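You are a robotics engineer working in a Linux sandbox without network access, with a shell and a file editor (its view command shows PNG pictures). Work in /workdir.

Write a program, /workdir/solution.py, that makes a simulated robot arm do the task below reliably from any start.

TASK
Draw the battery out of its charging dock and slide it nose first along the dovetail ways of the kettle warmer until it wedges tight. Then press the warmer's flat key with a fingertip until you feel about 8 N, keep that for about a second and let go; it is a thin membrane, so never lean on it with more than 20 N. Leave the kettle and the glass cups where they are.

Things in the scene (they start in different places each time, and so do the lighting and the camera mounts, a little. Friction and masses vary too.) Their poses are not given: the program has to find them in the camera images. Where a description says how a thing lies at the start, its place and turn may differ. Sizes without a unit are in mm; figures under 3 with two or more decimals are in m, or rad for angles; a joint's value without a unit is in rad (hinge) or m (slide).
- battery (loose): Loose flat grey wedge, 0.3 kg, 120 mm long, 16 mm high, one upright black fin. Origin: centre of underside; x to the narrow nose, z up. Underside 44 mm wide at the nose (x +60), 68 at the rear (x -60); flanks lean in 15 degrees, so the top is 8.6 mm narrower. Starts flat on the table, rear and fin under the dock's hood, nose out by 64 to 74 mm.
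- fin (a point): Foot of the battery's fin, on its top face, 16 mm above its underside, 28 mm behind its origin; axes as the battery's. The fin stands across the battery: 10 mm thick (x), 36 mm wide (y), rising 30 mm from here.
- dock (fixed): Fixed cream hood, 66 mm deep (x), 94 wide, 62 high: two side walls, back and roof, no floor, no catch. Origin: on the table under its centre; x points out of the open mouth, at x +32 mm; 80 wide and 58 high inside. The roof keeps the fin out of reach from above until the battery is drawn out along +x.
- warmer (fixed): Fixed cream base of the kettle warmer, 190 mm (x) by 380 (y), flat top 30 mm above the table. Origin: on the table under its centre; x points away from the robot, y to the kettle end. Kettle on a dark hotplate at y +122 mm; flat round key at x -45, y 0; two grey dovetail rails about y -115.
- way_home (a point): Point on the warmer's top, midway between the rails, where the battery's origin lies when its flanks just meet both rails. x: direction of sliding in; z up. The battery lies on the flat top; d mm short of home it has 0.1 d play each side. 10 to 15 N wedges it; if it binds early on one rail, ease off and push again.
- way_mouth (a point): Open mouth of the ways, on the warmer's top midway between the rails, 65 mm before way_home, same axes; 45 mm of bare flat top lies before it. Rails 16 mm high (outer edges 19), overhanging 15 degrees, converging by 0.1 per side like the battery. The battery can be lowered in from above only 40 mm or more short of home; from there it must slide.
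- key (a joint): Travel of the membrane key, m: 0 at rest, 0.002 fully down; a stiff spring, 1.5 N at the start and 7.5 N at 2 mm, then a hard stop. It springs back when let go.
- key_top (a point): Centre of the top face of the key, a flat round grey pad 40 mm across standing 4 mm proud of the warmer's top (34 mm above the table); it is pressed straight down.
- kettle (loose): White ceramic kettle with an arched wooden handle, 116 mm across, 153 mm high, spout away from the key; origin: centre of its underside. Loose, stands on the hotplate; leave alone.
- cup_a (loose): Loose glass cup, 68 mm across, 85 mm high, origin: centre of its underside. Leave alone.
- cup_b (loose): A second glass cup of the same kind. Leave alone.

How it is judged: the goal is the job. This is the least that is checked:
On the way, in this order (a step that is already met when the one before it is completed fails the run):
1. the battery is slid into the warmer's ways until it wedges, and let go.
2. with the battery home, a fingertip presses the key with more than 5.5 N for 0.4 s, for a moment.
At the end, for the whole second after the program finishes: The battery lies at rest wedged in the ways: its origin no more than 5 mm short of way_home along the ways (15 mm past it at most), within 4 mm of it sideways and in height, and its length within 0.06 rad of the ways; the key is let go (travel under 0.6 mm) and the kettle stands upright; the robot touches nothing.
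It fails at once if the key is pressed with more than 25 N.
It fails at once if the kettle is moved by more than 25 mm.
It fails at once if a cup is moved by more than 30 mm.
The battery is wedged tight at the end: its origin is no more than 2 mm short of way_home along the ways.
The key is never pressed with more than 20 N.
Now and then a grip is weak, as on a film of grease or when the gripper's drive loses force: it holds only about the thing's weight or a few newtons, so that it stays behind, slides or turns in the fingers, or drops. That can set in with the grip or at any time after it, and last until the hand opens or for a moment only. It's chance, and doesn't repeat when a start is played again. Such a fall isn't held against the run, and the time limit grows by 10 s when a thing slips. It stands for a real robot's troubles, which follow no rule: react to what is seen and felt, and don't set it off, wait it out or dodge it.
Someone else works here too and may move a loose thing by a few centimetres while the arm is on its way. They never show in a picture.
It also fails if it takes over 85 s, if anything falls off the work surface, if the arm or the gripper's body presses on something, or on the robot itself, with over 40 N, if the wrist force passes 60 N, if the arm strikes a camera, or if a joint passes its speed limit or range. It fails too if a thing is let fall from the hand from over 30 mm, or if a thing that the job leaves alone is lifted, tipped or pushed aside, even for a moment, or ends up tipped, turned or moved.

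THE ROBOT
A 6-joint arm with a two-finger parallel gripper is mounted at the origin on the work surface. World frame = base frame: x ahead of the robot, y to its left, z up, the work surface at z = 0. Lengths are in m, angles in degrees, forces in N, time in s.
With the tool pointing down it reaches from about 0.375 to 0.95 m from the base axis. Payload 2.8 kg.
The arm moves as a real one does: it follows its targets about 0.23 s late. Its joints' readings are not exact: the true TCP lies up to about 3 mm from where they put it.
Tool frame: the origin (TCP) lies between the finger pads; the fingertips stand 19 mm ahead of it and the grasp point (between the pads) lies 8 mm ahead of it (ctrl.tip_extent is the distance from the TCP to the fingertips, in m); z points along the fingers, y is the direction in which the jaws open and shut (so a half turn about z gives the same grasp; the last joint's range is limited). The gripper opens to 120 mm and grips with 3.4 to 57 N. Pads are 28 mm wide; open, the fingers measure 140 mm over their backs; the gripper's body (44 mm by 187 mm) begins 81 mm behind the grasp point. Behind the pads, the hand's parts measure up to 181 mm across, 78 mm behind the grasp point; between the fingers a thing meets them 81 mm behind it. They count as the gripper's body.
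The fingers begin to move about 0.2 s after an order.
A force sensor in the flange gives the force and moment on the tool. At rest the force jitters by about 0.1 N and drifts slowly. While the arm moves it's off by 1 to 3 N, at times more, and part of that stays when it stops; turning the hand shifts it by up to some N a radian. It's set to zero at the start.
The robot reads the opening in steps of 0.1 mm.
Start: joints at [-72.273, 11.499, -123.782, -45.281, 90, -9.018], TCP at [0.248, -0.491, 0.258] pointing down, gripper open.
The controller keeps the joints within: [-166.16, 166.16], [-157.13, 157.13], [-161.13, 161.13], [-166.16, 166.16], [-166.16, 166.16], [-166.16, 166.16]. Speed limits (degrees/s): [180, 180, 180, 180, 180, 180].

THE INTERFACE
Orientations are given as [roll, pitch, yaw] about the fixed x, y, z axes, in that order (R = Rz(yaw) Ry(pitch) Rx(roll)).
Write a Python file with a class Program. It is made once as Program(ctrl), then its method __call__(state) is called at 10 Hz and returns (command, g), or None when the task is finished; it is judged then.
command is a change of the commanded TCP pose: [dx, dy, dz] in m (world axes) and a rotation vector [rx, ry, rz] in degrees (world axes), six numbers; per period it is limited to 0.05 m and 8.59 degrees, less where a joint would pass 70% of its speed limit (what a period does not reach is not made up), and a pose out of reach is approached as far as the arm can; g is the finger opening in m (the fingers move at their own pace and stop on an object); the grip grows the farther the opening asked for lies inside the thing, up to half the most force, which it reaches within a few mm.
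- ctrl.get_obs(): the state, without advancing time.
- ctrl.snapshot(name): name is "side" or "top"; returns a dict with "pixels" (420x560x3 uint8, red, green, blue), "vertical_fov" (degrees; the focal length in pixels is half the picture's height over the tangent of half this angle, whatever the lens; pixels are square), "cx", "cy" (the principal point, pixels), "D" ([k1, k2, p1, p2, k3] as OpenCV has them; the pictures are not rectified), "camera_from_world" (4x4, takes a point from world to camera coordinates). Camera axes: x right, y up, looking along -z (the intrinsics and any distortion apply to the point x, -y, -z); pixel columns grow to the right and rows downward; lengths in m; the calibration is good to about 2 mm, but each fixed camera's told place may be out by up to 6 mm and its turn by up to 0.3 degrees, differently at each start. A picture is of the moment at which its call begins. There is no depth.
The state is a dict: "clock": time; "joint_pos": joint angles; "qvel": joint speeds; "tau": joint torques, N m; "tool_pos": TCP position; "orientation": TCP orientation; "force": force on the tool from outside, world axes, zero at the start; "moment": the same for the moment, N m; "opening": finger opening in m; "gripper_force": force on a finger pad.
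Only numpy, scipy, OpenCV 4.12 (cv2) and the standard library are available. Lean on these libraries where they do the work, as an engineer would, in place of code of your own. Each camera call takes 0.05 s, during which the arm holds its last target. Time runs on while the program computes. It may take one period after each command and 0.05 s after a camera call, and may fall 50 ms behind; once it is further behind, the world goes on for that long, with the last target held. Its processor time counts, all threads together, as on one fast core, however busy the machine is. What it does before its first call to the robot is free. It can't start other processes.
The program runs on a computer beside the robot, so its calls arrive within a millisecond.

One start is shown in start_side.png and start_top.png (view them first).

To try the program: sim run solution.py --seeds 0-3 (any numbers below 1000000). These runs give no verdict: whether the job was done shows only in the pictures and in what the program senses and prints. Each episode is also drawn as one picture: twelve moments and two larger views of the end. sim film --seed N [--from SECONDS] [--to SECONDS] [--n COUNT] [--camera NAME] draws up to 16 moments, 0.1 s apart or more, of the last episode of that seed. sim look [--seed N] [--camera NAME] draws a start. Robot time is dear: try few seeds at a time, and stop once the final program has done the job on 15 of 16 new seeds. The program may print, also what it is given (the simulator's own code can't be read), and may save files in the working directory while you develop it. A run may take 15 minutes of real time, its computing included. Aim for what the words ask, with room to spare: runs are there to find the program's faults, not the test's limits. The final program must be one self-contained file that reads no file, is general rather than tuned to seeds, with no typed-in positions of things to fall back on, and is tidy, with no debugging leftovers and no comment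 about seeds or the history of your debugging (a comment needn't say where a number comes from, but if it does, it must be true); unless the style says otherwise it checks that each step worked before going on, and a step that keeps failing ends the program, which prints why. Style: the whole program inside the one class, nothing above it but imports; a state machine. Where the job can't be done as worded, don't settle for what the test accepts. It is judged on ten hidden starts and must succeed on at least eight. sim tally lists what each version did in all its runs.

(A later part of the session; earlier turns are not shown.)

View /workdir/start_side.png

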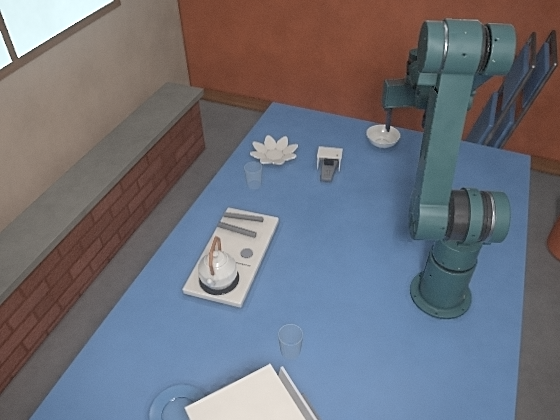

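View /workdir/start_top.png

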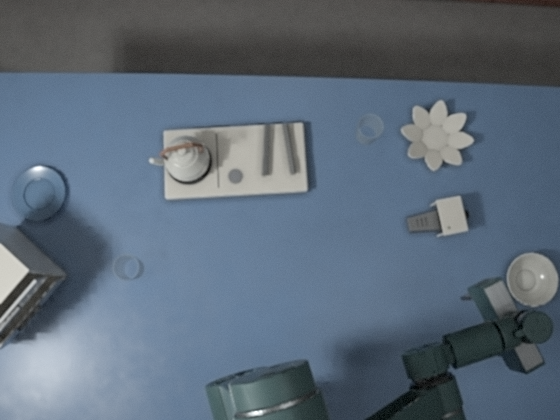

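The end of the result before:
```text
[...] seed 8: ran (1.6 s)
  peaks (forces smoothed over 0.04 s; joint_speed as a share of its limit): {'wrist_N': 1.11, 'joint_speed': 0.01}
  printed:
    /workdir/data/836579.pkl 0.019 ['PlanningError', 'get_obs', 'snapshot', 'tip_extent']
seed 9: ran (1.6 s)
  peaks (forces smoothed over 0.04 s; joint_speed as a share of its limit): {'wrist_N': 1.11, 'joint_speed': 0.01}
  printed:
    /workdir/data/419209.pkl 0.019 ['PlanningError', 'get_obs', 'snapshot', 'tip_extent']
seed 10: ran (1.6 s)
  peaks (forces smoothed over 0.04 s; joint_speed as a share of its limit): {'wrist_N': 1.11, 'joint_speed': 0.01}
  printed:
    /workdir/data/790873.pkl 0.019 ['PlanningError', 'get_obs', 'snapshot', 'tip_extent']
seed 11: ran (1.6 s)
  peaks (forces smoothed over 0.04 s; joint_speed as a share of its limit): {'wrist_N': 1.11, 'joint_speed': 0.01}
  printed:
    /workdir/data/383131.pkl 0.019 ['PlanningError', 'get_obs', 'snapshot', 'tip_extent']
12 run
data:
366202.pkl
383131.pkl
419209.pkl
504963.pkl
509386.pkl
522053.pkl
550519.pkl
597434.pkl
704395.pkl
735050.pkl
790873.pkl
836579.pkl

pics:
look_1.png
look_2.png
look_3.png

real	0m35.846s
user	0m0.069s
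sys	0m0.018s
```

```bash
cd /workdir/data; i=0; for n in 597434 366202 704395 504963 509386 522053 735050 550519 836579 419209 790873 383131; do mv $n.pkl s$i.pkl; i=$((i+1)); done; cd ..; cat > v1.py <<'E'
import pickle, numpy as np, cv2
np.set_printoptions(precision=4,suppress=True,linewidth=150)
ims=[]
for i in range(12):
    d=pickle.load(open(f'data/s{i}.pkl','rb'))
    if i<2:
        print(d['st'])
    for n in ('top','side'):
        s=d[n][0]; T=s['camera_from_world']
        print(i,n,{k:v for k,v in s.items() if k not in('pixels','camera_from_world')}, np.linalg.inv(T)[:3,3], T[2,:3], (s['pixels'].astype(float)-d[n][1]['pixels']).std())
    ims.append(d['top'][0]['pixels'][...,::-1])
cv2.imwrite('pics/m.png',np.vstack([np.hstack(ims[k*3:k*3+3]) for k in range(4)]))
E
python3 v1.py
```

View /workdir/pics/m.png

```text
{'clock': 0.0, 'joint_pos': array([ -72.2735,   11.7868, -124.1689,  -45.0046,   90.0022,   -9.0187]), 'qvel': array([-0.0535,  0.8196, -1.2865,  0.9578, -0.0901,  0.0022]), 'tau': array([ -0.0572, -23.1106,  15.1735,  -3.8248,  -0.0126,   0.0104]), 'tool_pos': array([ 0.2461, -0.4866,  0.2508]), 'orientation': array([-179.8487,    0.9391,  -63.2536]), 'force': array([0., 0., 0.]), 'moment': array([-0.    , -0.0004,  0.0003]), 'gripper_force': 0.0, 'opening': 0.120098}
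0 top {'vertical_fov': 41.33609280799604, 'cx': 281.80685542956263, 'cy': 210.31070713379174, 'D': array([-0.0974,  0.    ,  0.    ,  0.    ,  0.    ])} [ 0.2752 -0.0604  1.4463] [-0.1853  0.0023  0.9827] 2.7446408278333116
0 side {'vertical_fov': 46.07083850877066, 'cx': 283.49816972363584, 'cy': 220.8630394813576, 'D': array([-0.0772,  0.    ,  0.    ,  0.    ,  0.    ])} [0.1109 0.992  1.1839] [-0.2652  0.6556  0.707 ] 2.832118726649042
{'clock': 0.0, 'joint_pos': array([ -72.2733,   11.787 , -124.1691,  -45.0047,   90.0022,   -9.0183]), 'qvel': array([-0.0846,  0.8415, -1.2798,  0.9747, -0.0035,  0.0415]), 'tau': array([ -0.0514, -23.1458,  15.1868,  -3.8209,   0.017 ,   0.0247]), 'tool_pos': array([ 0.2461, -0.4866,  0.2508]), 'orientation': array([-179.8486,    0.9392,  -63.2538]), 'force': array([0., 0., 0.]), 'moment': array([0.0051, 0.0034, 0.0019]), 'gripper_force': 0.0, 'opening': 0.120098}
1 top {'vertical_fov': 41.33609280799604, 'cx': 281.80685542956263, 'cy': 210.31070713379174, 'D': array([-0.0974,  0.    ,  0.    ,  0.    ,  0.    ])} [ 0.2577 -0.0498  1.4673] [-0.1917 -0.0016  0.9815] 3.0132817250830586
1 side {'vertical_fov': 46.07083850877066, 'cx': 283.49816972363584, 'cy': 220.8630394813576, 'D': array([-0.0772,  0.    ,  0.    ,  0.    ,  0.    ])} [0.1104 1.0063 1.1983] [-0.262   0.6539  0.7097] 3.1204113634851307
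2 top {'vertical_fov': 41.33609280799604, 'cx': 281.80685542956263, 'cy': 210.31070713379174, 'D': array([-0.0974,  0.    ,  0.    ,  0.    ,  0.    ])} [ 0.2691 -0.0328  1.4726] [-0.1889  0.0198  0.9818] 2.9444050349097277
2 side {'vertical_fov': 46.07083850877066, 'cx': 283.49816972363584, 'cy': 220.8630394813576, 'D': array([-0.0772,  0.    ,  0.    ,  0.    ,  0.    ])} [0.1067 1.0102 1.2201] [-0.2724  0.6512  0.7083] 2.847028712992426
3 top {'vertical_fov': 41.33609280799604, 'cx': 281.80685542956263, 'cy': 210.31070713379174, 'D': array([-0.0974,  0.    ,  0.    ,  0.    ,  0.    ])} [ 0.2822 -0.0496  1.4736] [-0.164  -0.0076  0.9864] 2.804291798966469
3 side {'vertical_fov': 46.07083850877066, 'cx': 283.49816972363584, 'cy': 220.8630394813576, 'D': array([-0.0772,  0.    ,  0.    ,  0.    ,  0.    ])} [0.0904 1.0158 1.1846] [-0.2687  0.6724  0.6897] 2.935899415538333
4 top {'vertical_fov': 41.33609280799604, 'cx': 281.80685542956263, 'cy': 210.31070713379174, 'D': array([-0.0974,  0.    ,  0.    ,  0.    ,  0.    ])} [ 0.2588 -0.0629  1.4707] [-0.1926 -0.0123  0.9812] 2.86080369600449
4 side {'vertical_fov': 46.07083850877066, 'cx': 283.49816972363584, 'cy': 220.8630394813576, 'D': array([-0.0772,  0.    ,  0.    ,  0.    ,  0.    ])} [0.1261 0.9791 1.2129] [-0.2423  0.6515  0.719 ] 2.8493391002367674
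5 top {'vertical_fov': 41.33609280799604, 'cx': 281.80685542956263, 'cy': 210.31070713379174, 'D': array([-0.0974,  0.    ,  0.    ,  0.    ,  0.    ])} [ 0.2677 -0.0379  1.4584] [-0.1821  0.0154  0.9832] 3.0034854386472567
5 side {'vertical_fov': 46.07083850877066, 'cx': 283.49816972363584, 'cy': 220.8630394813576, 'D': array([-0.0772,  0.    ,  0.    ,  0.    ,  0.    ])} [0.0935 1.003  1.2038] [-0.272   0.6584  0.7018] 3.0185842616680816
6 top {'vertical_fov': 41.33609280799604, 'cx': 281.80685542956263, 'cy': 210.31070713379174, 'D': array([-0.0974,  0.    ,  0.    ,  0.    ,  0.    ])} [ 0.2948 -0.0639  1.4608] [-0.1727  0.0018  0.985 ] 3.0623243856311357
6 side {'vertical_fov': 46.07083850877066, 'cx': 283.49816972363584, 'cy': 220.8630394813576, 'D': array([-0.0772,  0.    ,  0.    ,  0.    ,  0.    ])} [0.111  0.9925 1.1972] [-0.2584  0.6647  0.701 ] 2.8265872830944945
7 top {'vertical_fov': 41.33609280799604, 'cx': 281.80685542956263, 'cy': 210.31070713379174, 'D': array([-0.0974,  0.    ,  0.    ,  0.    ,  0.    ])} [ 0.2545 -0.0592  1.4514] [-0.196  -0.0136  0.9805] 2.7953120620553786
7 side {'vertical_fov': 46.07083850877066, 'cx': 283.49816972363584, 'cy': 220.8630394813576, 'D': array([-0.0772,  0.    ,  0.    ,  0.    ,  0.    ])} [0.0924 0.9877 1.2043] [-0.2673  0.64    0.7204] 2.8239893072281292
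8 top {'vertical_fov': 41.33609280799604, 'cx': 281.80685542956263, 'cy': 210.31070713379174, 'D': array([-0.0974,  0.    ,  0.    ,  0.    ,  0.    ])} [ 0.2897 -0.0413  1.4632] [-0.1724  0.0202  0.9848] 2.939686092471971
8 side {'vertical_fov': 46.07083850877066, 'cx': 283.49816972363584, 'cy': 220.8630394813576, 'D': array([-0.0772,  0.    ,  0.    ,  0.    ,  0.    ])} [0.1255 0.9936 1.2225] [-0.2539  0.6535  0.7131] 2.8520191547515195
9 top {'vertical_fov': 41.33609280799604, 'cx': 281.80685542956263, 'cy': 210.31070713379174, 'D': array([-0.0974,  0.    ,  0.    ,  0.    ,  0.    ])} [ 0.2681 -0.0505  1.472 ] [-0.1923  0.0042  0.9813] 2.8398171452973355
9 side {'vertical_fov': 46.07083850877066, 'cx': 283.49816972363584, 'cy': 220.8630394813576, 'D': array([-0.0772,  0.    ,  0.    ,  0.    ,  0.    ])} [0.124  1.0085 1.2066] [-0.2625  0.65    0.7132] 2.9581038819635985
10 top {'vertical_fov': 41.33609280799604, 'cx': 281.80685542956263, 'cy': 210.31070713379174, 'D': array([-0.0974,  0.    ,  0.    ,  0.    ,  0.    ])} [ 0.2945 -0.0595  1.4776] [-0.1536  0.0047  0.9881] 2.8961153380103655
10 side {'vertical_fov': 46.07083850877066, 'cx': 283.49816972363584, 'cy': 220.8630394813576, 'D': array([-0.0772,  0.    ,  0.    ,  0.    ,  0.    ])} [0.1279 1.0108 1.2229] [-0.2538  0.654   0.7127] 2.8411923024701973
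11 top {'vertical_fov': 41.33609280799604, 'cx': 281.80685542956263, 'cy': 210.31070713379174, 'D': array([-0.0974,  0.    ,  0.    ,  0.    ,  0.    ])} [ 0.2647 -0.0579  1.4779] [-0.1841 -0.0109  0.9828] 3.1010199620022942
11 side {'vertical_fov': 46.07083850877066, 'cx': 283.49816972363584, 'cy': 220.8630394813576, 'D': array([-0.0772,  0.    ,  0.    ,  0.    ,  0.    ])} [0.1176 0.9899 1.2265] [-0.249   0.6388  0.7279] 4.13011376383356
```

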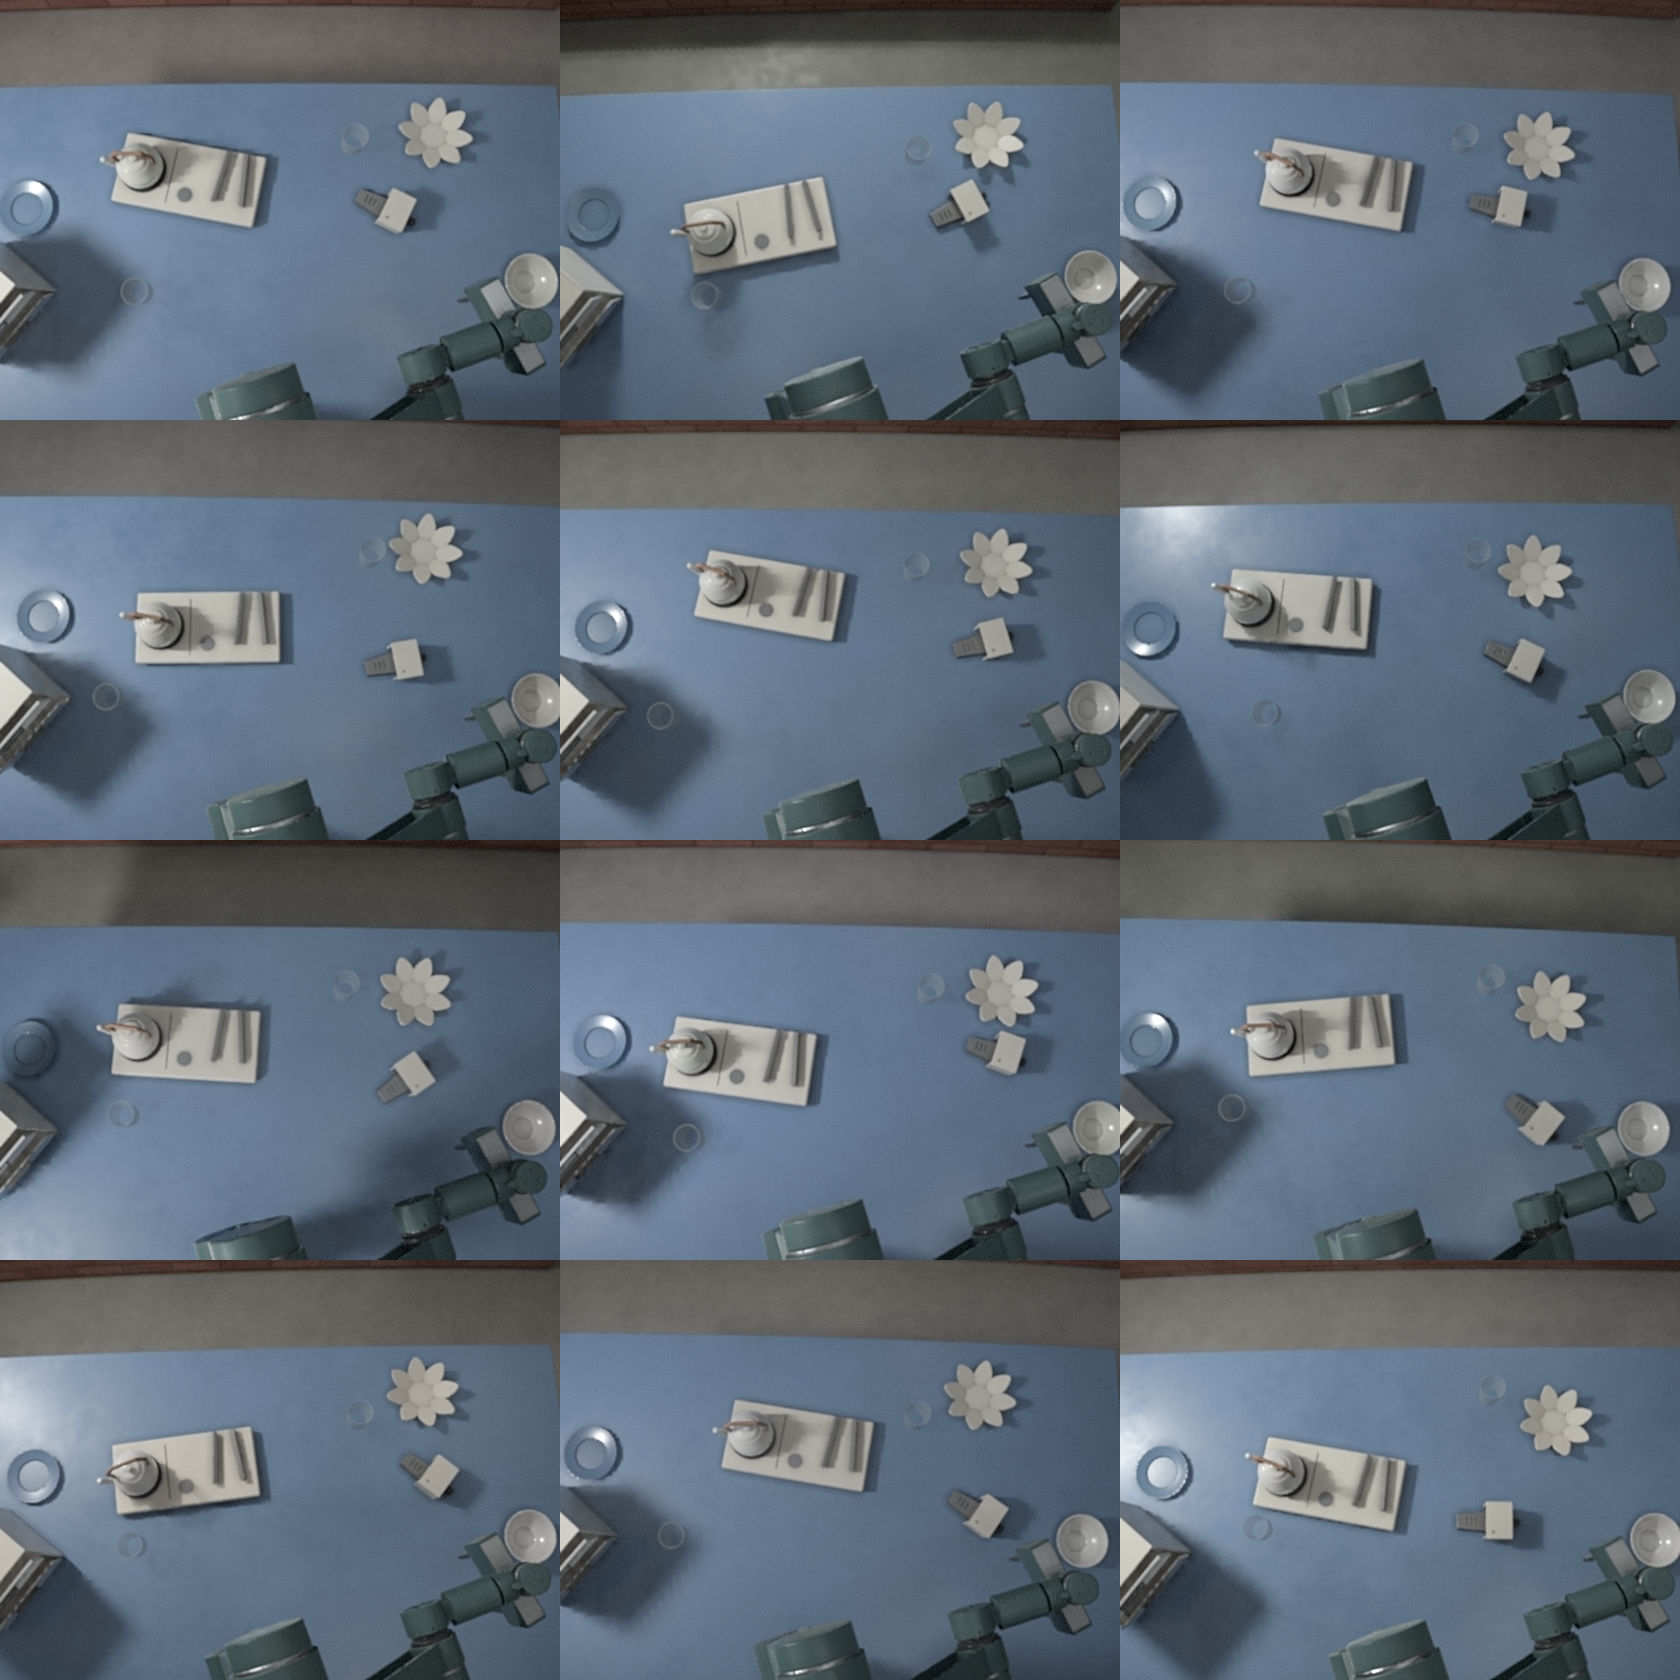

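```bash
cd /workdir; cat > v2.py <<'E'
import pickle, numpy as np, cv2
def crop(i,n,x,y,w,h,z):
    d=pickle.load(open(f'data/s{i}.pkl','rb'))
    im=np.mean([s['pixels'] for s in d[n]],0).astype(np.uint8)[...,::-1]
    return cv2.resize(im[y:y+h,x:x+w],None,fx=z,fy=z,interpolation=cv2.INTER_CUBIC)
a=np.hstack([crop(0,'top',340,170,100,80,8),crop(0,'top',175,140,100,80,8)])
b=np.hstack([crop(2,'side',260,140,100,80,8),crop(2,'side',215,200,100,80,8)])
cv2.imwrite('pics/m.png',np.vstack([a,b]))
E
python3 v2.py
```

View /workdir/pics/m.png

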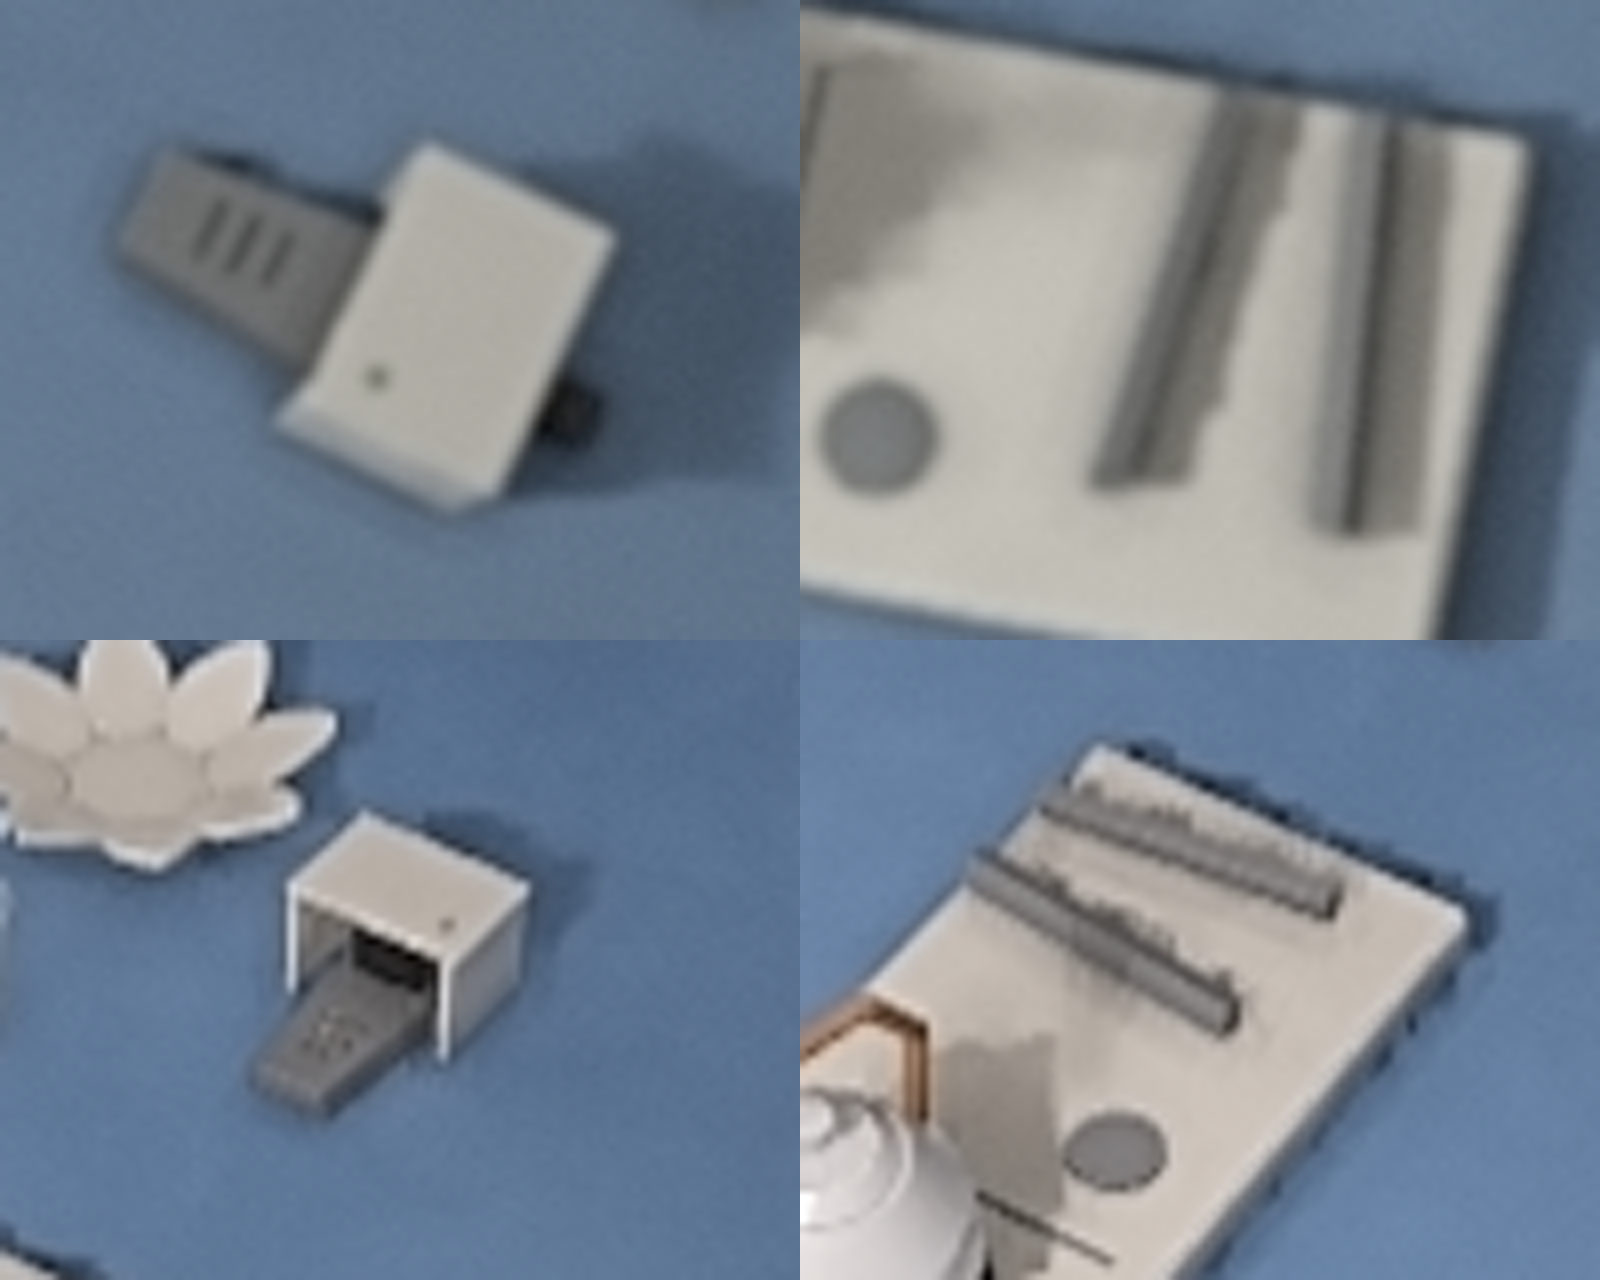

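```bash
cd /workdir; cat > v3.py <<'E'
import pickle, numpy as np, cv2
np.set_printoptions(precision=4,suppress=True,linewidth=150)
def proj(s,P):
    T=s['camera_from_world'];q=P@T[:3,:3].T+T[:3,3]
    x=q[...,0]/-q[...,2];y=q[...,1]/q[...,2]
    f=210/np.tan(np.radians(s['vertical_fov'])/2);k=1+s['D'][0]*(x*x+y*y)
    return np.stack([f*x*k+s['cx'],f*y*k+s['cy']],-1).astype(np.float32)
out=[];fs=[]
for i in range(12):
    d=pickle.load(open(f'data/s{i}.pkl','rb'));s=d['top'][0]
    im=np.mean([s['pixels'] for s in d['top']],0).astype(np.float32)
    X,Y=np.meshgrid(np.arange(.3,.95,.002),np.arange(-.6,.55,.002),indexing='ij')
    r=cv2.remap(im,proj(s,np.dstack([X,Y,X*0+.03])),None,1)
    tab=np.median(r.reshape(-1,3),0)
    f=r[...,0]-tab[0]/tab[2]*r[...,2]
    m=cv2.morphologyEx((f>35).astype(np.uint8),cv2.MORPH_OPEN,np.ones((3,3)))
    for c in cv2.findContours(m,0,1)[0]:
        c=cv2.minAreaRect(c)
        if abs(min(c[1])-95)<12 and abs(max(c[1])-195)<25: 
            a=(c[2]+45)%90-45; p=(.3+c[0][1]*.002,-.6+c[0][0]*.002,-a)
    print(i,tab,np.array(p))
    u,v=np.meshgrid(np.arange(.11,-.11,-.0005),np.arange(.05,-.21,-.0005),indexing='ij')
    a=np.radians(p[2]);P=np.dstack([p[0]+u*np.cos(a)-v*np.sin(a),p[1]+u*np.sin(a)+v*np.cos(a),u*0+.047])
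    out.append(cv2.remap(im,proj(s,P),None,2)[...,::-1])
    if i<3:
      for n in ('top','side'):
        im=np.mean([s['pixels'] for s in d[n]],0).astype(np.float32)
        t=np.median(cv2.remap(im,proj(d[n][0],np.dstack([X,Y,X*0])),None,1).reshape(-1,3),0)
        fs.append(np.clip(60+2.5*(im[...,0]-t[0]/t[2]*im[...,2]),0,255))
cv2.imwrite('pics/m.png',np.vstack([np.hstack(out[k*3:k*3+3]) for k in range(3)]))
cv2.imwrite('pics/f.png',np.vstack([np.hstack(fs[k::2]) for k in range(2)]))
E
python3 v3.py
```

View /workdir/pics/m.png

View /workdir/pics/f.png

```text
0 [102.166  122.2539 144.7656] [  0.6339   0.2084 -11.3099]
1 [107.778  125.2113 143.9746] [ 0.5051  0.1746 10.3048]
2 [ 95.362  111.4792 132.7738] [ 0.6191  0.1285 -9.3099]
3 [100.221  119.3555 141.0482] [0.527  0.1814 1.9525]
4 [ 99.1146 115.8086 135.9271] [ 0.6428  0.1761 -9.8336]
5 [ 93.9479 111.1393 131.9505] [ 0.5976  0.2272 -5.1944]
6 [ 92.9492 112.1562 133.4896] [ 0.5651  0.2125 -2.7049]
7 [100.0417 119.1908 142.8952] [ 0.5089  0.2538 -6.009 ]
8 [ 93.1634 111.8395 132.2545] [0.5751 0.168  6.4416]
9 [101.1771 117.901  138.7191] [0.5592 0.2108 6.1829]
10 [ 95.5065 111.2917 131.2604] [ 0.5866  0.0601 -8.2759]
11 [106.125  124.0192 145.1868] [  0.5079   0.1669 -10.7131]
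[ WARN:0@2.305] global loadsave.cpp:1063 imwrite_ Unsupported depth image for selected encoder is fallbacked to CV_8U.
```

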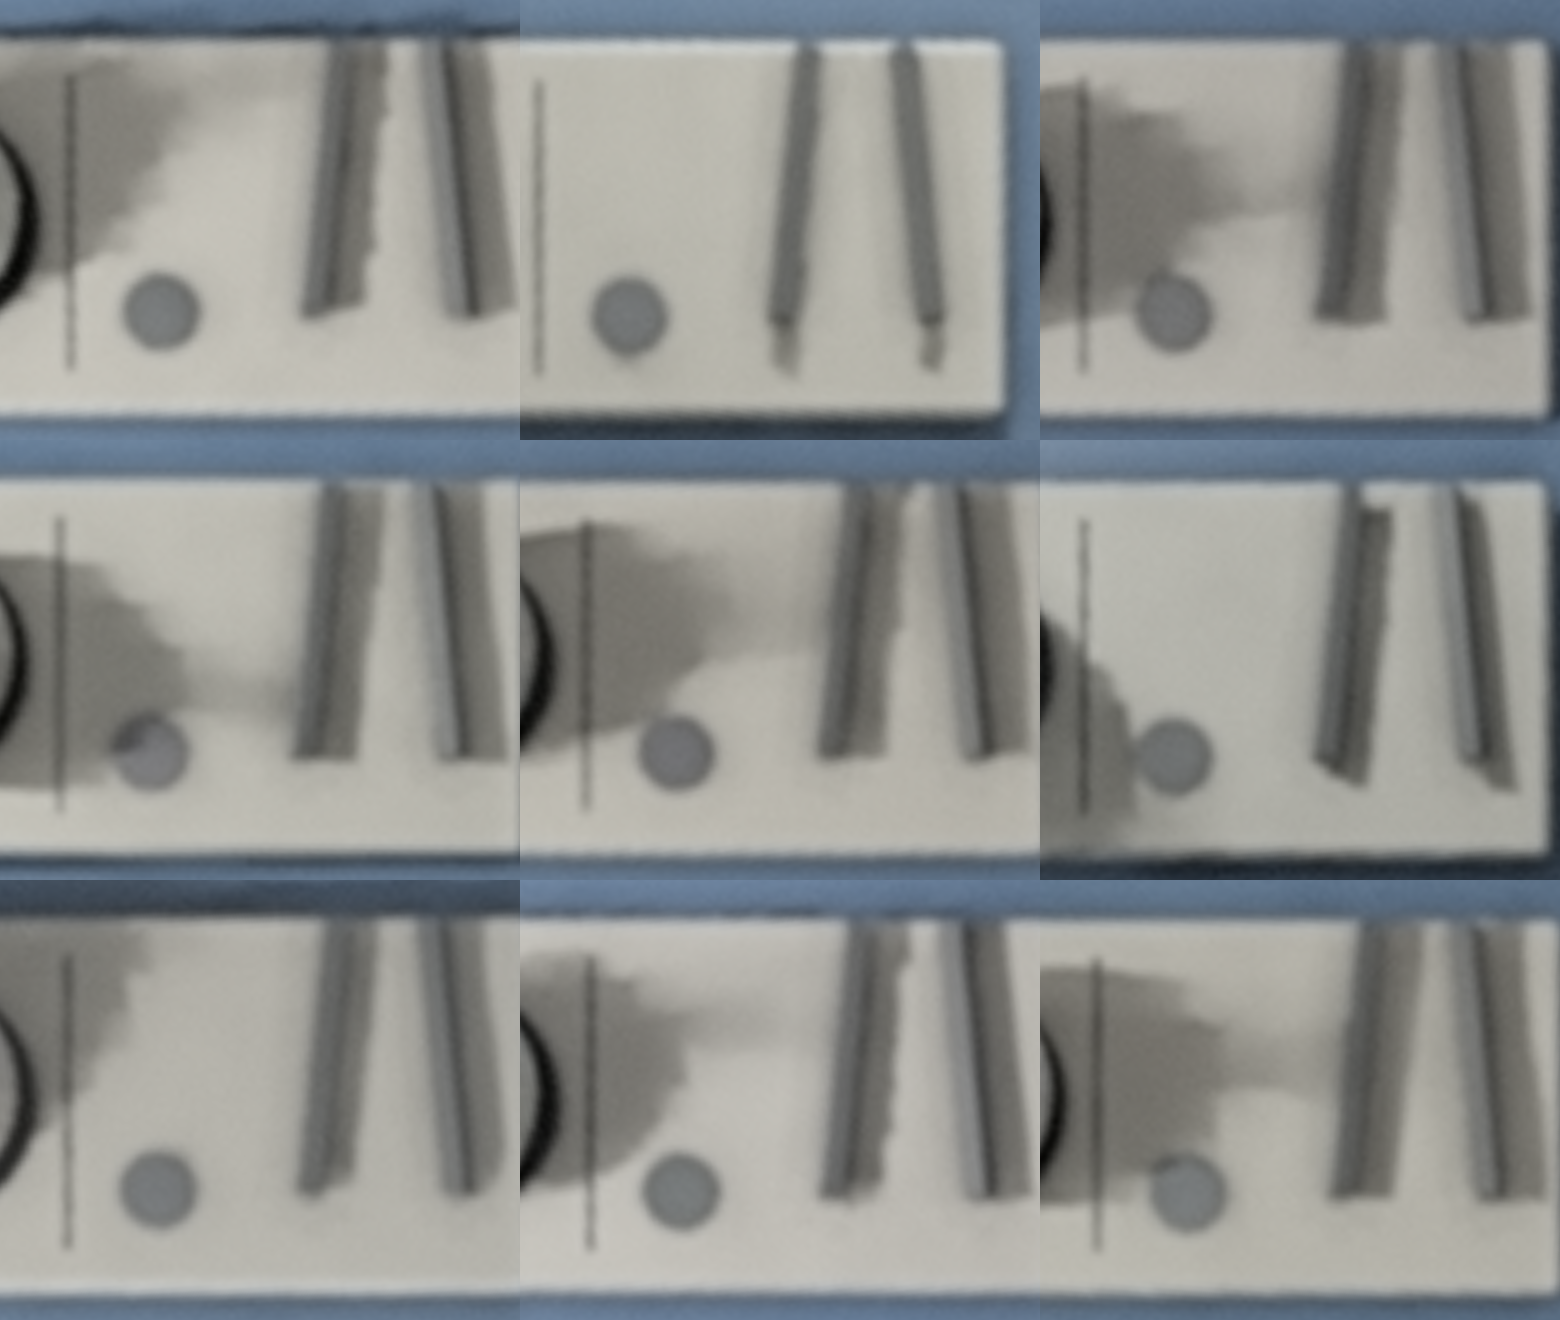

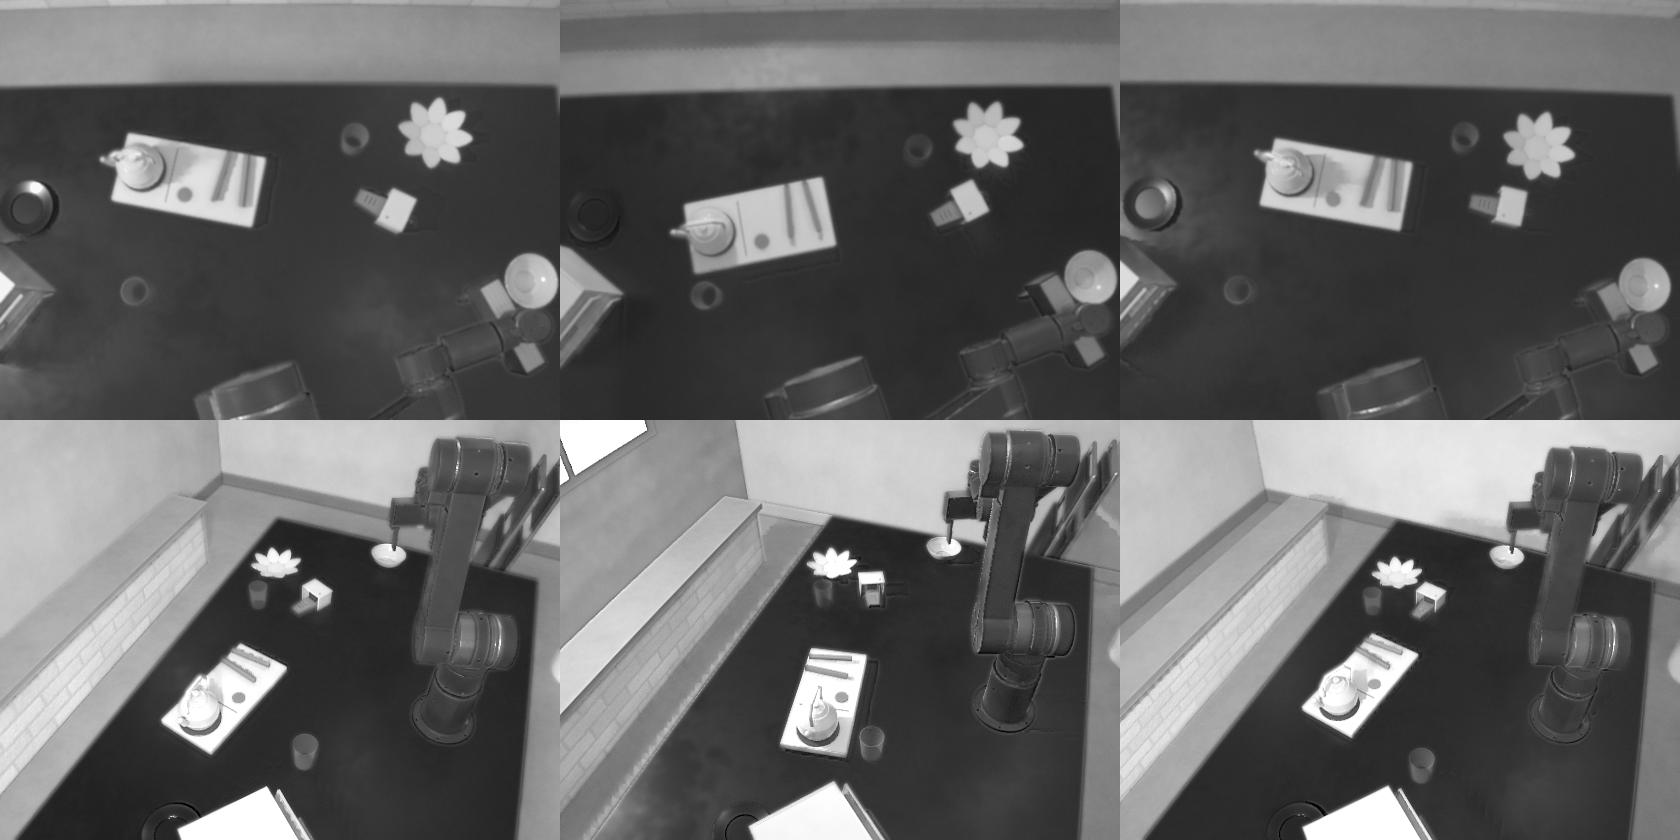

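```bash
cd /workdir; cat > vis.py <<'E'
import cv2
import numpy as np
from scipy.optimize import least_squares
from scipy.spatial.transform import Rotation
from scipy.special import expit

class V:
    def __init__(self):
        self.body = self.prism([(60, 22), (-60, 34), (-60, -34), (60, -22)], 0,
                               [(60, 17.7), (-60, 29.7), (-60, -29.7), (60, -17.7)], 16)
        self.fin = self.box(-33, -23, -18, 18, 16, 46)
        self.hood = self.box(-34, 32, -47, 47, 0, 62)
        self.base = self.box(-95, 95, -190, 190, 0, 30)
        self.kettle = self.box(-65, 65, 57, 215, 30, 185)
        self.rails = []
        for s in (1, -1):
            foot = [(-50, -115 + s * 34.5), (90, -115 + s * 20.5), (90, -115 + s * 32.5), (-50, -115 + s * 46.5)]
            top = [(x, y - s * 4.3) for x, y in foot]
            self.rails.append(self.prism(foot[::-s], 30, top[::-s], 47))
    @staticmethod
    def prism(foot, z0, top, z1):
        return np.array([(*p, z0) for p in foot] + [(*p, z1) for p in top]) / 1000
    def box(self, x0, x1, y0, y1, z0, z1):
        o = [(x1, y1), (x0, y1), (x0, y0), (x1, y0)]
        return self.prism(o, z0, o, z1)
    FACES = np.array([[4, 5, 6, 7], [0, 1, 5, 4], [1, 2, 6, 5], [2, 3, 7, 6], [3, 0, 4, 7], [3, 2, 1, 0]])
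    @staticmethod
    def place(pose, pts):
        return Rotation.from_euler("xyz", pose[3:]).apply(pts) + pose[:3]
    def view(self, shots):
        s = shots[0]
        rgb = np.mean([q["pixels"] for q in shots], axis=0, dtype=np.float32)
        f = rgb.shape[0] / 2 / np.tan(np.radians(s["vertical_fov"]) / 2)
        v = dict(K=np.array([[f, 0, s["cx"]], [0, f, s["cy"]], [0, 0, 1]]), D=np.asarray(s["D"], float),
                 T=np.diag([1., -1, -1, 1]) @ s["camera_from_world"], rgb=cv2.GaussianBlur(rgb, (0, 0), .7))
        g = np.mgrid[.3:.9:.02, -.5:.4:.02, 0:1].reshape(3, -1).T
        table = np.median(self.sample(v, v["rgb"], g[None])[0], axis=0)
        v["table"]=table
        v["f"] = (v["rgb"][..., 0] - table[0] / table[2] * v["rgb"][..., 2]) / (table[2] - table[0])
        v["lum"] = v["rgb"].mean(axis=2) / table.mean()
        return v
    @staticmethod
    def ideal(v, pts):
        q = pts @ v["T"][:3, :3].T + v["T"][:3, 3]
        return q[..., :2] / q[..., 2:]
    def pixel(self, v, pts):
        n = self.ideal(v, pts)
        n = n * (1 + v["D"][0] * (n * n).sum(-1, keepdims=True))
        return (n * v["K"][0, 0] + v["K"][:2, 2]).astype(np.float32)
    def sample(self, v, img, pts):
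        return cv2.remap(img, self.pixel(v, pts), None, cv2.INTER_LINEAR)
    def outline(self, v, solids, grow=0):
        m = np.zeros(v["f"].shape, np.uint8)
        for s in solids:
            cv2.fillConvexPoly(m, cv2.convexHull(np.rint(self.pixel(v, s)).astype(np.int32)), 1)
        k = cv2.getStructuringElement(cv2.MORPH_ELLIPSE, (2 * abs(grow) + 1,) * 2)
        return (cv2.dilate(m, k) if grow > 0 else cv2.erode(m, k)) > 0
    def paint(self, v, rays, layers, solids):
        for s in solids:
            c = (self.ideal(v, s) * v["K"][0, 0])[self.FACES]
            e = np.roll(c, -1, axis=1) - c
            front = (c[..., 0] * e[..., 1] - c[..., 1] * e[..., 0]).sum(1) < 0
            c, e = c[front], e[front]
            n = np.stack([-e[..., 1], e[..., 0]], -1) / np.linalg.norm(e, axis=-1, keepdims=True)
            d = n.astype(np.float32) @ rays - (n * c).sum(-1, keepdims=True).astype(np.float32)
            cover = np.maximum(0, 1 - (.5+.5*np.tanh(d * .8)).sum(1))
            layers = np.vstack([layers * np.maximum(0, 1 - cover.sum(0)), cover])
        return layers
    def prep(self, v, solids, behind=(), hide=(), rim=False):
        m = self.outline(v, solids, 5) & ~self.outline(v, hide, 2)
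        if rim: m &= ~self.outline(v, solids, -10)
        r, c = np.nonzero(m)
        rays = (cv2.undistortPoints(np.stack([c, r], 1)[:, None].astype(np.float32), v["K"], v["D"])[:, 0].T * v["K"][0, 0]).astype(np.float32)
        return rays, self.paint(v, rays, np.ones((1, len(r)), np.float32), behind), np.stack([v["f"][m], .5 * v["lum"][m]], 1), m
    def fit(self, v, solids, pose, free=(0, 1, 5), dbg=None, **kw):
        pose = np.array(pose, float); free = list(free)
        unit = np.array([.001] * 3 + [.02] * 3)[free]
        for _ in range(2):
            rays, back, seen, m = self.prep(v, [self.place(pose, s) for s in solids], **kw)
            w = np.ones(len(seen))
            def res(x):
                p = pose.copy(); p[free] += x * unit
                A = self.paint(v, rays, back, [self.place(p, s) for s in solids]).T.astype(float)
                Aw = A * w[:, None]
                col = np.linalg.solve(Aw.T @ A + .01 * np.eye(A.shape[1]), Aw.T @ seen)
                return A @ col - seen
            for it in range(8):
                z = np.zeros(len(free)); r = res(z)
                w = 1 / (1 + (r * r).sum(1) / .15 ** 2); r = res(z)
                sw = np.sqrt(w)[:, None]
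                J = np.stack([((res(.2 * e) - r) * sw / .2).ravel() for e in np.eye(len(free))], 1)
                x = np.clip(-1.3*np.linalg.lstsq(J, (r * sw).ravel(), rcond=None)[0], -3, 3)
                pose[free] += x * unit
                if abs(x).max() < .05: break
        if dbg is not None:
            a=np.zeros(m.shape);b=a.copy();a[m]=seen[:,0];b[m]=(seen+r)[:,0]
            x,y,ww,h=cv2.boundingRect(m.astype(np.uint8));dbg.append(np.hstack([a[y:y+h,x:x+ww],b[y:y+h,x:x+ww]]))
        return pose, np.sqrt((r*r).sum(1).mean())
E
cat > t1.py <<'E'
import pickle,time
from vis import *
np.set_printoptions(precision=1,suppress=True,linewidth=170)
S=V()
W=[(.6339,.2084,-11.3),(.5051,.1746,10.3),(.6191,.1285,-9.3),(.527,.1814,2),(.6428,.1761,-9.8),(.5976,.2272,-5.2),(.5651,.2125,-2.7),(.5089,.2538,-6),(.5751,.168,6.4),(.5592,.2108,6.2),(.5866,.0601,-8.3),(.5079,.1669,-10.7)]
cell=.004
G=np.mgrid[.25:.95:cell,-.65:.55:cell,0:1].reshape(3,175,-1).transpose(1,2,0)
def search(v,parts,n):
    maps=[S.sample(v,img,G+[0,0,z]) for img,z,_ in parts]
    best=(-9,)
    for yaw in np.radians(np.arange(0,360,8)):
        sc=0
        for m,(_,_,polys) in zip(maps,parts):
            k=np.zeros((2*n+1,)*2,np.float32)
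            for poly,val in polys:
                cv2.fillConvexPoly(k,np.rint((S.place([0,0,0,0,0,yaw],poly)[:,1::-1]/cell+n)*16).astype(np.int32),val,shift=4)
            sc=sc+cv2.filter2D(m,-1,k/k.sum())
        _,s,_,(c,r)=cv2.minMaxLoc(sc)
        if s>best[0]:best=(s,np.array([*G[r,c],0,0,yaw]))
    return best
U=np.array([1000,1000,57.3]);dbg=[];out={}
for i in range(12):
    d=pickle.load(open(f'data/s{i}.pkl','rb'))
    vs=[S.view(d[n]) for n in('top','side')]
    t=time.process_time()
    p0=np.array([*W[i][:2],0,0,0,np.radians(W[i][2])])
    ws=[S.fit(v,[S.base],p0,hide=[S.place(p0,s) for s in [S.kettle]+S.rails],rim=True,dbg=dbg if i==0 else None) for v in vs]
    t1=time.process_time()
    v=vs[0];f=v['f'];wh=np.median(f[S.outline(v,[S.place(p0,S.base)])])
    g=f/wh
    cream=np.clip((g-.6)/.2,0,1);tab=np.clip((.35-g)/.2,0,1);grey=1-cream-tab
    s,dk=search(v,[(cream,.062,[(S.hood[4:],1)]),(grey,.012,[(S.box(45,98,-20,20,0,0)[4:],1)]),(tab,.012,[(S.box(55,118,-45,45,0,0)[4:],1),(S.box(30,106,-31,31,0,0)[4:],0)])],32)
    t2=time.process_time()
    b0=dk.copy();b0[:3]=S.place(dk,[.041,0,0])
    ds=[S.fit(v,[S.hood],dk,behind=[S.place(b0,S.body)],dbg=dbg if i==0 else None) for v in vs]
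    bs=[S.fit(v,[S.body],b0,hide=[S.place(q[0],S.hood)],dbg=dbg if i==0 else None) for v,q in zip(vs,ds)]
    t3=time.process_time()
    P=lambda a:a[[0,1,5]]*U
    rel=lambda d,b:np.array([*(Rotation.from_euler('z',-d[5]).apply(b[:3]-d[:3])[:2]*1000),(b[5]-d[5])*57.3])
    print(i,'%.2f %.2f'%(wh,s),'W',P(ws[0][0]),P(ws[1][0]-ws[0][0]),'D',P(ds[0][0]),P(ds[1][0]-ds[0][0]),'B',P(bs[1][0]-bs[0][0]),rel(ds[0][0],bs[0][0]),rel(ds[1][0],bs[1][0]),np.array([x[1] for x in ws+ds+bs])*10,np.array([t1-t,t2-t1,t3-t2]))
    out[i]=(ws[0][0],ds[0][0],bs[0][0])
pickle.dump(out,open('data/poses.pk','wb'))
im=np.zeros((1300,1700))
y=0
for k,a in enumerate(dbg):
    a=cv2.resize(a,None,fx=4,fy=4,interpolation=0)*130+30
    x=0 if k<2 else 1300
    if k==2:y=0
    a=a[:,:1700-x];im[y:y+a.shape[0],x:x+a.shape[1]]=a;y+=a.shape[0]+5
cv2.imwrite('pics/m.png',np.clip(im,0,255).astype(np.uint8))
E
OMP_NUM_THREADS=1 OPENBLAS_NUM_THREADS=1 python3 t1.py
```

View /workdir/pics/m.png

```text
0 1.22 2.91 W [628.6 182.5 -11.2] [-1.7  8.1  0. ] D [ 537.5 -356.6   63.4] [-7.9 10.  -1.3] B [-9.7 12.8  1.5] [46.4 -0.9 -1.4] [48.   3.1  1.4] [2.2 2.6 1.  1.5 0.5 0.5] [0.4 1.5 0.3]
1 1.33 2.79 W [506.1 172.7  10.2] [ 1.3 -7.7 -0.1] D [ 552.5 -378.   114.9] [ 1.2 -8.9  0.6] B [-0.1 -8.3 -0.5] [39.4  1.8  0.3] [40.5  2.3 -0.8] [1.5 1.4 1.  1.5 0.6 0.7] [0.2 1.6 0.2]
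2 1.20 2.84 W [617.1 114.7  -9.3] [ 0.8 10.9  0.2] D [ 559.3 -345.9   77.7] [ 4.1 11.   0.9] B [ 3.6 14.7  1.2] [42.8  1.4  0.1] [46.3  2.   0.5] [2.1 1.2 1.1 1.4 0.5 0.6] [0.2 1.4 0.2]
3 1.22 2.83 W [527.8 160.1   2. ] [-0.   1.6 -0.1] D [ 451.1 -360.   101.1] [-0.2 -3.2  0.3] B [-0.   4.9  0.8] [42.6  0.8  1.7] [50.5 -1.2  2.2] [2.6 1.8 1.1 1.6 0.4 0.5] [0.3 1.4 0.2]
4 1.20 2.83 W [639.1 153.1  -9.8] [ 0.8 12.6  0.5] D [ 521.1 -441.6  104.5] [ 5.3 11.3  0.8] B [ 6.2 16.2  3.1] [41.9  1.5 -0.6] [46.4 -1.2  1.6] [2.5 1.7 1.1 1.3 0.4 0.4] [0.2 1.4 0.2]
5 1.22 2.84 W [596.9 214.7  -5.2] [-0.6  5.4  0.4] D [ 445.9 -373.7   63.1] [4.1 4.4 1.6] B [3.8 6.1 1. ] [42.4  2.4  1.4] [43.9  2.2  0.8] [2.1 1.5 1.  1.2 0.4 0.5] [0.2 1.4 0.2]
6 1.32 2.78 W [563.8 187.3  -2.6] [ 1.8  6.1 -0.2] D [ 486.7 -404.4  124.5] [ 1.1  2.5 -0.4] B [-0.2  9.3  1.4] [38.2  2.3  1. ] [44.6 -0.2  2.8] [2.2 1.9 0.9 1.5 0.3 0.5] [0.2 1.2 0.1]
7 1.21 2.84 W [506.2 228.3  -6. ] [ 2.2  8.1 -0. ] D [ 542.2 -465.4   71.9] [ 5.5  5.5 -0.1] B [ 6.8 10.5  5. ] [40.5  0.9 -0.3] [45.7  1.4  4.9] [2.3 1.8 1.  1.6 0.4 0.4] [0.2 1.2 0.2]
8 1.23 2.88 W [577.7 147.9   6.5] [-5.3  1.5  0.2] D [ 359.7 -433.1   51.3] [-1.3 -8.8 -0.6] B [-1.3 -6.2  0.9] [39.7 -0.2  0.4] [41.7  1.9  1.9] [2.8 2.3 1.  1.2 0.5 0.6] [0.2 1.2 0.2]
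9 1.33 2.82 W [560.8 202.1   6.2] [-10.2  17.5   0.4] D [ 521.1 -463.1   50.4] [-4.7 23.   0.7] B [-5.7 25.6 -0.6] [38.   2.1  1.1] [39.4  4.1 -0.1] [2.  1.4 1.1 1.1 0.5 0.5] [0.2 1.2 0.2]
10 1.22 2.88 W [586.1  54.   -8.3] [-3.2 16.2  0.3] D [ 407.9 -443.5   55.6] [ 1.  13.6 -0. ] B [ 0.8 17.6  3. ] [42.2  1.7  2.3] [45.3  4.1  5.3] [1.7 0.8 1.  1.3 0.4 0.5] [0.2 1.2 0.2]
11 1.26 2.84 W [505.2 152.  -10.7] [13.5  3.2  0.1] D [ 400.7 -288.8   88.8] [13.1  1.1 -0.4] B [15.   5.5  1.3] [45.8 -0.1  0.8] [50.1 -1.5  2.5] [1.9 1.5 1.  1.6 0.4 0.5] [0.2 1.2 0.2]
```

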